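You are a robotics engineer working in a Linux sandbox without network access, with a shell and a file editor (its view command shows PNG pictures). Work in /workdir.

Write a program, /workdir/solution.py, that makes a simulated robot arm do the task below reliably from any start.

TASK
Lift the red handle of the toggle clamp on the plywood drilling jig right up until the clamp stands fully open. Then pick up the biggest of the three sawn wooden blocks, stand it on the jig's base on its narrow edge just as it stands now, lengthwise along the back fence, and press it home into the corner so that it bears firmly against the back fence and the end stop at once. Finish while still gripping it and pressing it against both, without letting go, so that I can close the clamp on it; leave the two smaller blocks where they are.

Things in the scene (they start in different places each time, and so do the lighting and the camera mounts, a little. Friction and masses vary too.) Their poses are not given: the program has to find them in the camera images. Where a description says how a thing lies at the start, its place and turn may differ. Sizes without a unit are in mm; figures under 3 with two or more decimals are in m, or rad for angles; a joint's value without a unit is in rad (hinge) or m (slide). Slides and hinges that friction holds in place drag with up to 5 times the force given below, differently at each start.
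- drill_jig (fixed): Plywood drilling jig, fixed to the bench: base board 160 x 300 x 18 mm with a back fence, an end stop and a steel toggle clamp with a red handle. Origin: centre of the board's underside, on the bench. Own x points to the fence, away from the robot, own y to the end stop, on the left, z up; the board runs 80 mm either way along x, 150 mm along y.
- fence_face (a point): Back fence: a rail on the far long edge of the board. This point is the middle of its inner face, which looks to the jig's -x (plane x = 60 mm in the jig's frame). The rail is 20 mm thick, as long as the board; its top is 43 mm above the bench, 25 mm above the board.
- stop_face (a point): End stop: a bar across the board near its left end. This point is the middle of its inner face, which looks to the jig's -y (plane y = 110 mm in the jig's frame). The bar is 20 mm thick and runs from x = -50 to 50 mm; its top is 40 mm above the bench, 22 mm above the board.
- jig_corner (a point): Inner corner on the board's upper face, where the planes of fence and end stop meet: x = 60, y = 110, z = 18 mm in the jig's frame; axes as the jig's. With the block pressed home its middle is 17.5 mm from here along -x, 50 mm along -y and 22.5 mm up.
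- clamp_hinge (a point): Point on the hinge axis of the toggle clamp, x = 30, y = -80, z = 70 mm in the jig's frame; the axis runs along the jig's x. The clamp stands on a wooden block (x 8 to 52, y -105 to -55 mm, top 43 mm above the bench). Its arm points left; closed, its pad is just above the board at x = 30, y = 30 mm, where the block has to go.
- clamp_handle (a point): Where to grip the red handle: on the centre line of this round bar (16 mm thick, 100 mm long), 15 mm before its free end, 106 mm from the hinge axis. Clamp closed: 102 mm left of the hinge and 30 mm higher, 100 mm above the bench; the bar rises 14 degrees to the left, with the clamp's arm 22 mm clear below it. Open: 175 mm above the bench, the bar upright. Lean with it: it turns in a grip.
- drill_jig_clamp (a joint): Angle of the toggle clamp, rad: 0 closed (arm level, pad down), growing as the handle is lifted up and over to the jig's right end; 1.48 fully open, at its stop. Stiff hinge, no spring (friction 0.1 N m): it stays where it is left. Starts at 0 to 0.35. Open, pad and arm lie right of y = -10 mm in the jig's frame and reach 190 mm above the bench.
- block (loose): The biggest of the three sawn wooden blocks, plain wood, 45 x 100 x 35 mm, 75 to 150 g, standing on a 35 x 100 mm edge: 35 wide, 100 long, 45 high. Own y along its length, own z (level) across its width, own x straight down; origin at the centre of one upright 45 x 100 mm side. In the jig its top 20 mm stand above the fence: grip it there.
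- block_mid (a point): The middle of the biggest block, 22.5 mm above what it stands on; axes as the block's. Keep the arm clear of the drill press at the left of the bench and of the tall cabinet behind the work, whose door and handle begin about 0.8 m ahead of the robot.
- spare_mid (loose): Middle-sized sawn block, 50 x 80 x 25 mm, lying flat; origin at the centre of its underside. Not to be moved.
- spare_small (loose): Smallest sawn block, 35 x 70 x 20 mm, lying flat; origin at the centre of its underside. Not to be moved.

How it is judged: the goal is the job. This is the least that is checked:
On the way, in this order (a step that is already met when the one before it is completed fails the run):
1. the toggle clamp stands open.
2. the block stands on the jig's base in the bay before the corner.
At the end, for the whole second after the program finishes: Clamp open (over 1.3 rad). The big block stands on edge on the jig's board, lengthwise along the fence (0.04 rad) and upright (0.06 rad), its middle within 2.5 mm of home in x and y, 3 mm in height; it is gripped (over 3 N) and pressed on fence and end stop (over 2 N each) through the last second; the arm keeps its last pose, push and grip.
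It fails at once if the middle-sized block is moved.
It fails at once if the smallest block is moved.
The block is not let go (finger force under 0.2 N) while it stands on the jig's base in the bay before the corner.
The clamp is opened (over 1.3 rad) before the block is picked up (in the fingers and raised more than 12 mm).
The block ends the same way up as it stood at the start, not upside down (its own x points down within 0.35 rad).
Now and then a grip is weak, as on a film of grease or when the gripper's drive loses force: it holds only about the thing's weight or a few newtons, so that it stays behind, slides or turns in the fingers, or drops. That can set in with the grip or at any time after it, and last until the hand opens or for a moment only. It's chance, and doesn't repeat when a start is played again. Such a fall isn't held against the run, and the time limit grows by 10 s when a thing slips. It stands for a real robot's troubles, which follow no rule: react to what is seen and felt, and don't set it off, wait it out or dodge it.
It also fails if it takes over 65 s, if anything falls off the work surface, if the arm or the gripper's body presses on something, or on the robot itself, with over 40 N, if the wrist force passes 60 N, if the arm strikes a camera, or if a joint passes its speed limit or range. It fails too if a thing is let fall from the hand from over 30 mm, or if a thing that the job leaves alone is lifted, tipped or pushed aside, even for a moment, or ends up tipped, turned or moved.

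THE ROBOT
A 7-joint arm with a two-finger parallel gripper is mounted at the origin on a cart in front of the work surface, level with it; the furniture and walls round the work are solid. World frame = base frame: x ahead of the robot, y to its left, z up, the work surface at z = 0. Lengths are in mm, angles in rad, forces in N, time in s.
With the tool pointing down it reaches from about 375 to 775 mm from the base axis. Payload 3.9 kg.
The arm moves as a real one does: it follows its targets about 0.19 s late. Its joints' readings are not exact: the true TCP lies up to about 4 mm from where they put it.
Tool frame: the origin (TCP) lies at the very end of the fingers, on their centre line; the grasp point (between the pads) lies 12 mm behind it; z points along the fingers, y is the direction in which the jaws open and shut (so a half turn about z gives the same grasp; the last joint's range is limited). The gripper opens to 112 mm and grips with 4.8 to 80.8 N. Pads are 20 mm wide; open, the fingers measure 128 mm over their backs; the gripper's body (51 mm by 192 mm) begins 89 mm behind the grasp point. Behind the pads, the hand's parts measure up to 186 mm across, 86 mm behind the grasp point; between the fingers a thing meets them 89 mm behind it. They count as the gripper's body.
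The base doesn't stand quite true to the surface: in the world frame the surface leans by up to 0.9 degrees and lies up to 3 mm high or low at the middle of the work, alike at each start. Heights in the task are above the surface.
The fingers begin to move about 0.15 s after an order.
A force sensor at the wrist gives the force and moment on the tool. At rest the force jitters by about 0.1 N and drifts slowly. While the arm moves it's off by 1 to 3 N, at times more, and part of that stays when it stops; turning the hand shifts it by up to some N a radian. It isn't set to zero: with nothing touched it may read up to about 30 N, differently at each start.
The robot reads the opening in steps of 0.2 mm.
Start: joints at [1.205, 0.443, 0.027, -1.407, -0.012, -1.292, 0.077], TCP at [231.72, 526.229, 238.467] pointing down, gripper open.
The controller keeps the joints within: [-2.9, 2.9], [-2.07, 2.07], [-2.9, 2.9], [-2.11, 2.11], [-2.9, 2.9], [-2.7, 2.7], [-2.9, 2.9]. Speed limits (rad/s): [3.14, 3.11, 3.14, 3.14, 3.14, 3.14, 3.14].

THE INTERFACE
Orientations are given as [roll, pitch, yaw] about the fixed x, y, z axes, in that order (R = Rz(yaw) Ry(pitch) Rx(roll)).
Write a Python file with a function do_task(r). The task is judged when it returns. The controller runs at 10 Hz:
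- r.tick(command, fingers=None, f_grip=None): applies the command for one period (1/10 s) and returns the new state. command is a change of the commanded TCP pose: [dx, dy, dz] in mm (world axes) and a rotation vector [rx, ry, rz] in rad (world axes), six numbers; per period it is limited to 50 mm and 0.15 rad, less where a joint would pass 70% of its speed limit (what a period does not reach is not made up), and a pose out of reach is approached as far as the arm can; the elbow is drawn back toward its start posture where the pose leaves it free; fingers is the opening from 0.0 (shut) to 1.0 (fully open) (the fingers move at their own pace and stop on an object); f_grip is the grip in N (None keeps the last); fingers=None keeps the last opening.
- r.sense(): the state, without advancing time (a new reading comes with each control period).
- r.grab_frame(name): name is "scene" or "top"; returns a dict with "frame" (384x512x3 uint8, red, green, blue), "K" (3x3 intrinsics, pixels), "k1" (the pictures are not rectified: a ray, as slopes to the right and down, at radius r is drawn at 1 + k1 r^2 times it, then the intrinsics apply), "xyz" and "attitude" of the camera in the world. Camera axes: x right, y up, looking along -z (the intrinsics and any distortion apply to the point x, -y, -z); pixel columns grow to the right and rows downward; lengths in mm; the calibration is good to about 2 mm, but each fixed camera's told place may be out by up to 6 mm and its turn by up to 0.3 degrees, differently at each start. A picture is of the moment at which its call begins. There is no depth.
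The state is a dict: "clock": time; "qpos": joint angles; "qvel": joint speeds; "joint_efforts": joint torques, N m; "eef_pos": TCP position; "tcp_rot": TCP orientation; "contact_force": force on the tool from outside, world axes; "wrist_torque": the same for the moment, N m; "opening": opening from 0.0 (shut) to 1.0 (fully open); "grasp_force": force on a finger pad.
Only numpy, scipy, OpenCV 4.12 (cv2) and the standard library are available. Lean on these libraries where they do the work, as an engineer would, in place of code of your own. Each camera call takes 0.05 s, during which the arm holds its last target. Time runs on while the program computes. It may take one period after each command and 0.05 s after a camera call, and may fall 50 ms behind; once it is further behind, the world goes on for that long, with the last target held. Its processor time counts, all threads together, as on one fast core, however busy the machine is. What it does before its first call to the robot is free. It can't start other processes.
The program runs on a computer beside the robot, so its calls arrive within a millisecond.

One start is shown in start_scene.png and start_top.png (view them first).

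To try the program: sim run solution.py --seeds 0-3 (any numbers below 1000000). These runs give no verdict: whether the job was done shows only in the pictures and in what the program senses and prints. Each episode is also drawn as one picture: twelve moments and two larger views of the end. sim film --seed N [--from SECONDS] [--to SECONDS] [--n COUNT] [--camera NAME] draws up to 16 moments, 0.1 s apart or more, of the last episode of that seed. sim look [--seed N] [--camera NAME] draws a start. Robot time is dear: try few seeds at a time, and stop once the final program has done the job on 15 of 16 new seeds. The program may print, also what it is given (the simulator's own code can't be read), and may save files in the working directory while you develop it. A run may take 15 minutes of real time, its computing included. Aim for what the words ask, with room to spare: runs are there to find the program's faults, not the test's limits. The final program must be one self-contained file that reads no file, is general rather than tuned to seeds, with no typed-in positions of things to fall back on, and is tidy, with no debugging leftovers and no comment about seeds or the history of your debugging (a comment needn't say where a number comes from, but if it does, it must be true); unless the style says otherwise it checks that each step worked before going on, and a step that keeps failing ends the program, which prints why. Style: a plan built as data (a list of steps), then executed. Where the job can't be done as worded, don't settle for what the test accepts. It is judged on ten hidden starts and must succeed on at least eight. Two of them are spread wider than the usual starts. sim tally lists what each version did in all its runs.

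View /workdir/start_scene.png

View /workdir/start_top.png

```bash
cd /workdir; ls -la; sim --help; sim run --help; sim look --help; sim film --help; nproc; python3 -V
```

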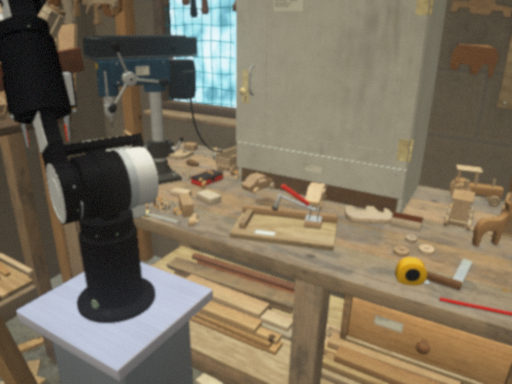

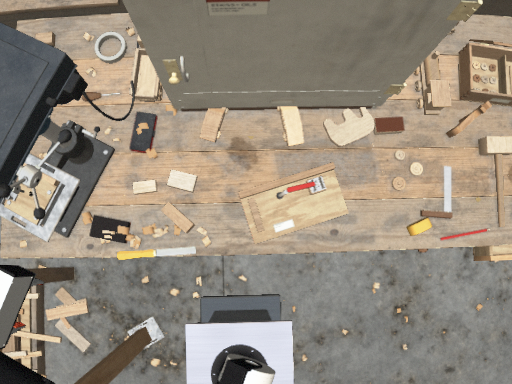

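```text
total 632
drwxr-xr-x  3 agent agent   4096 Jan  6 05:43 .
drwxr-xr-x 23 root  root    4096 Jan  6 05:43 ..
drwxr-xr-x  2 agent agent   4096 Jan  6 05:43 pics
-rw-r--r--  1 agent agent 302894 Jan  1  1970 start_scene.png
-rw-r--r--  1 agent agent 331775 Jan  1  1970 start_top.png
usage: sim [-h] {run,look,film,tally} ...

positional arguments:
  {run,look,film,tally}

options:
  -h, --help            show this help message and exit
usage: sim run [-h] [--seeds SEEDS] [--film] program

positional arguments:
  program

options:
  -h, --help     show this help message and exit
  --seeds SEEDS
  --film
usage: sim look [-h] [--seed SEED] [--camera CAMERA]

options:
  -h, --help       show this help message and exit
  --seed SEED
  --camera CAMERA
usage: sim film [-h] [--seed SEED] [--from START] [--to STOP] [--n N]
                [--camera CAMERA]

options:
  -h, --help       show this help message and exit
  --seed SEED
  --from START
  --to STOP
  --n N
  --camera CAMERA
4
Python 3.13.15
```

```bash
cd /workdir; ls pics; python3 -c "
import cv2
a=cv2.imread('start_top.png');print(a.shape)
b=cv2.imread('start_scene.png')
cv2.imwrite('/tmp/a.png',cv2.resize(a[130:270,110:370],None,fx=5,fy=5,interpolation=cv2.INTER_CUBIC))
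cv2.imwrite('/tmp/b.png',cv2.resize(b[150:270,130:370],None,fx=5,fy=5,interpolation=cv2.INTER_CUBIC))
"; sim look --seed 1; sim look --seed 1 --camera top; ls pics; pip list 2>/dev/null
```

View /tmp/a.png

View /tmp/b.png

```text
(384, 512, 3)
picture: /workdir/pics/look_1.png
picture: /workdir/pics/look_2.png
look_1.png
look_2.png
```

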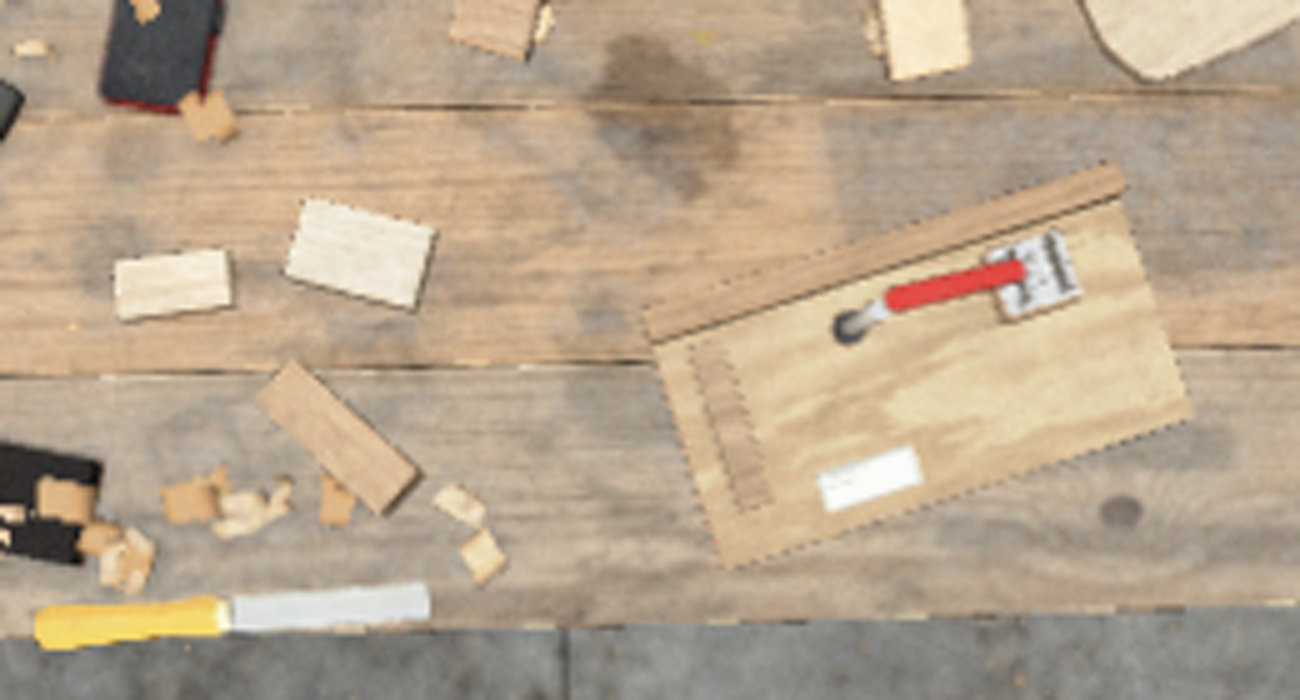

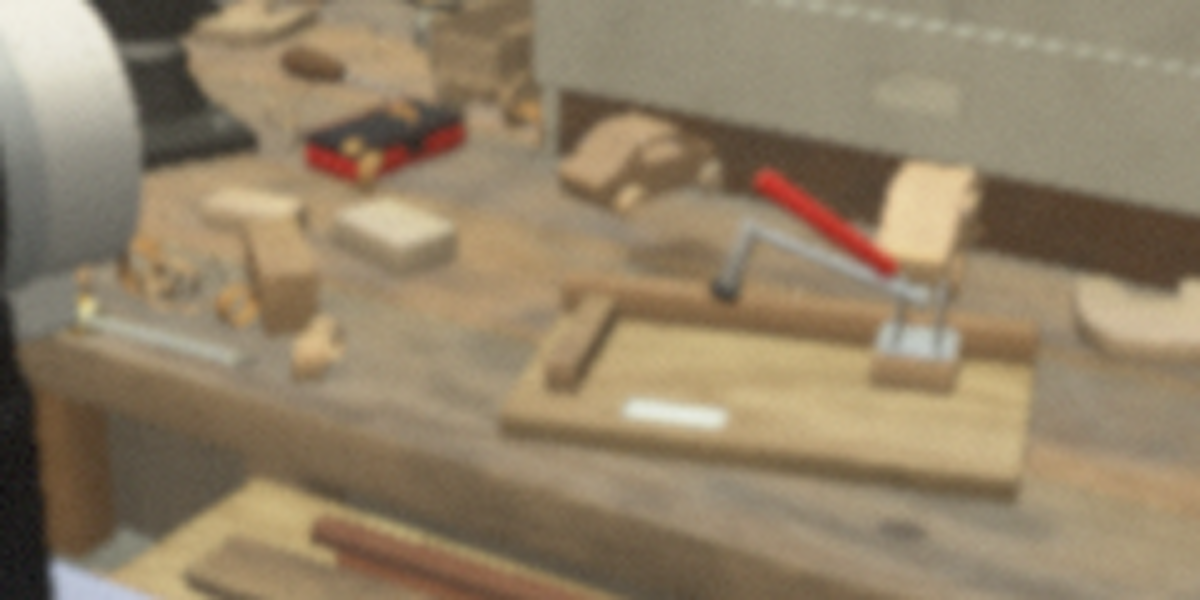

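```bash
cd /workdir; mkdir -p data; cat > cap.py <<'E'
import pickle, os, numpy as np
def do_task(r):
    s=r.sense()
    d={'s':s,'top':[r.grab_frame('top') for _ in range(3)],'scene':[r.grab_frame('scene') for _ in range(3)]}
    import hashlib
    n=len(os.listdir('data'))
    h=hashlib.md5(np.array(d['top'][0]['xyz']).tobytes()).hexdigest()[:6]
    pickle.dump(d,open(f'data/{h}.pkl','wb'))
    print(h)
    for c in('top','scene'):
        print({k:np.round(v,3).tolist() for k,v in d[c][0].items() if k!='frame'})
    print(s)
E
time sim run cap.py --seeds 0-3; ls data pics
```

View /workdir/pics/look_1.png

```text
seed 0: ran (1.6 s)
  peaks (forces smoothed over 0.04 s; joint_speed as a share of its limit): {'wrist_N': 0.02, 'joint_speed': 0.0}
  printed:
    9c3f32
    {'K': [[466.596, 0.0, 255.113], [0.0, 466.596, 194.374], [0.0, 0.0, 1.0]], 'k1': -0.156, 'xyz': [331.965, -27.717, 1403.581], 'attitude': [0.155, 0.005, -1.568]}
    {'K': [[418.488, 0.0, 251.304], [0.0, 418.488, 189.102], [0.0, 0.0, 1.0]], 'k1': -0.07, 'xyz': [-538.486, -650.698, 545.683], 'attitude': [1.218, 0.033, -1.065]}
    {'clock': 0.0, 'qpos': array([ 1.20487397,  0.4435228 ,  0.02751866, -1.40801822, -0.01210261,
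           -1.29164148,  0.07703577]), 'qvel': array([-0.00329294, -0.00132331, -0.00253839, -0.00020207,  0.00162835,
            0.00522154,  0.00051701]), 'joint_efforts': array([ 1.71488029e-01, -3.31961745e+01, -1.46068788e+00,  1.29279956e+01,
           -7.05567694e-01, -3.36226896e-02,  1.90362889e-02]), 'eef_pos': array([231.52041161, 525.92131619, 237.83316795]), 'tcp_rot': array([-3.14152432e+00,  1.43249934e-03,  1.15604715e+00]), 'contact_force': array([  3.54924682,   6.67104997, -11.16440129]), 'wrist_torque': array([ 0.15659437, -0.20471138, -0.07431732]), 'grasp_force': 0.0, 'opening': 1.0000089206066012}
seed 1: ran (1.6 s)
  peaks (forces smoothed over 0.04 s; joint_speed as a share of its limit): {'wrist_N': 0.02, 'joint_speed': 0.0}
  printed:
    033cb8
    {'K': [[466.596, 0.0, 255.113], [0.0, 466.596, 194.374], [0.0, 0.0, 1.0]], 'k1': -0.156, 'xyz': [331.773, -38.376, 1399.021], 'attitude': [0.13, 0.003, -1.59]}
    {'K': [[418.488, 0.0, 251.304], [0.0, 418.488, 189.102], [0.0, 0.0, 1.0]], 'k1': -0.07, 'xyz': [-522.334, -632.333, 548.596], 'attitude': [1.22, 0.007, -1.055]}
    {'clock': 0.0, 'qpos': array([ 1.20489691,  0.44354382,  0.02748667, -1.40804105, -0.01209613,
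           -1.29158081,  0.07699044]), 'qvel': array([-0.00281758, -0.00011604,  0.00366371,  0.00261018,  0.00203641,
            0.00275401,  0.00144834]), 'joint_efforts': array([ 1.74265600e-01, -3.31755067e+01, -1.45075213e+00,  1.29525983e+01,
           -6.87157106e-01, -2.56848177e-02,  1.87126872e-02]), 'eef_pos': array([231.5243387 , 525.92786506, 237.81373967]), 'tcp_rot': array([-3.14152979e+00,  1.41557995e-03,  1.15608498e+00]), 'contact_force': array([ 0.95182212, -6.46708407, -2.88178901]), 'wrist_torque': array([-0.0662045 ,  0.019183  , -0.08072329]), 'grasp_force': 0.0, 'opening': 1.0000089206066012}
seed 2: ran (1.6 s)
  peaks (forces smoothed over 0.04 s; joint_speed as a share of its limit): {'wrist_N': 0.02, 'joint_speed': 0.0}
  printed:
    57d95e
    {'K': [[466.596, 0.0, 255.113], [0.0, 466.596, 194.374], [0.0, 0.0, 1.0]], 'k1': -0.156, 'xyz': [317.839, -46.101, 1427.738], 'attitude': [0.15, 0.014, -1.6]}
    {'K': [[418.488, 0.0, 251.304], [0.0, 418.488, 189.102], [0.0, 0.0, 1.0]], 'k1': -0.07, 'xyz': [-543.212, -651.058, 554.24], 'attitude': [1.213, 0.0, -1.055]}
    {'clock': 0.0, 'qpos': array([ 1.20492778,  0.4435446 ,  0.02750143, -1.40802036, -0.01212109,
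           -1.29156241,  0.07700572]), 'qvel': array([ 0.00198429,  0.00118098,  0.002102  , -0.002572  ,  0.00163511,
            0.00109531,  0.00044347]), 'joint_efforts': array([ 1.71115174e-01, -3.31944774e+01, -1.48164175e+00,  1.29277702e+01,
           -6.99905538e-01, -3.22199974e-02, -3.31917273e-03]), 'eef_pos': array([231.5146751 , 525.95161829, 237.82141286]), 'tcp_rot': array([-3.14154450e+00,  1.37584756e-03,  1.15612054e+00]), 'contact_force': array([-0.26671445, -2.37607818, -9.60956346]), 'wrist_torque': array([ 0.09404993,  0.1293738 , -0.03586652]), 'grasp_force': 0.0, 'opening': 1.0000089206066012}
seed 3: ran (1.6 s)
  peaks (forces smoothed over 0.04 s; joint_speed as a share of its limit): {'wrist_N': 0.02, 'joint_speed': 0.0}
  printed:
    dc4f6a
    {'K': [[466.596, 0.0, 255.113], [0.0, 466.596, 194.374], [0.0, 0.0, 1.0]], 'k1': -0.156, 'xyz': [333.125, -46.492, 1422.762], 'attitude': [0.137, 0.011, -1.583]}
    {'K': [[418.488, 0.0, 251.304], [0.0, 418.488, 189.102], [0.0, 0.0, 1.0]], 'k1': -0.07, 'xyz': [-533.69, -639.412, 558.653], 'attitude': [1.219, -0.023, -1.031]}
    {'clock': 0.0, 'qpos': array([ 1.20490554,  0.44354047,  0.02747852, -1.40802297, -0.01206526,
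           -1.29159289,  0.07701295]), 'qvel': array([ 2.87425516e-04,  1.82256316e-03, -4.87664813e-04, -1.81511384e-03,
            6.01666844e-05, -1.69147925e-03,  1.95416439e-05]), 'joint_efforts': array([ 1.92098349e-01, -3.31856515e+01, -1.47085133e+00,  1.29088953e+01,
           -7.00442862e-01, -2.02239047e-02,  2.30261394e-02]), 'eef_pos': array([231.51511634, 525.93455769, 237.82137464]), 'tcp_rot': array([-3.14150318e+00,  1.40837097e-03,  1.15605500e+00]), 'contact_force': array([3.18141852, 0.06448995, 0.4480534 ]), 'wrist_torque': array([ 0.00158038, -0.0459935 , -0.02531518]), 'grasp_force': 0.0, 'opening': 1.0000089206066012}
4 run
data:
033cb8.pkl
57d95e.pkl
9c3f32.pkl
dc4f6a.pkl

pics:
look_1.png
look_2.png

real	0m5.765s
user	0m0.036s
sys	0m0.008s
```

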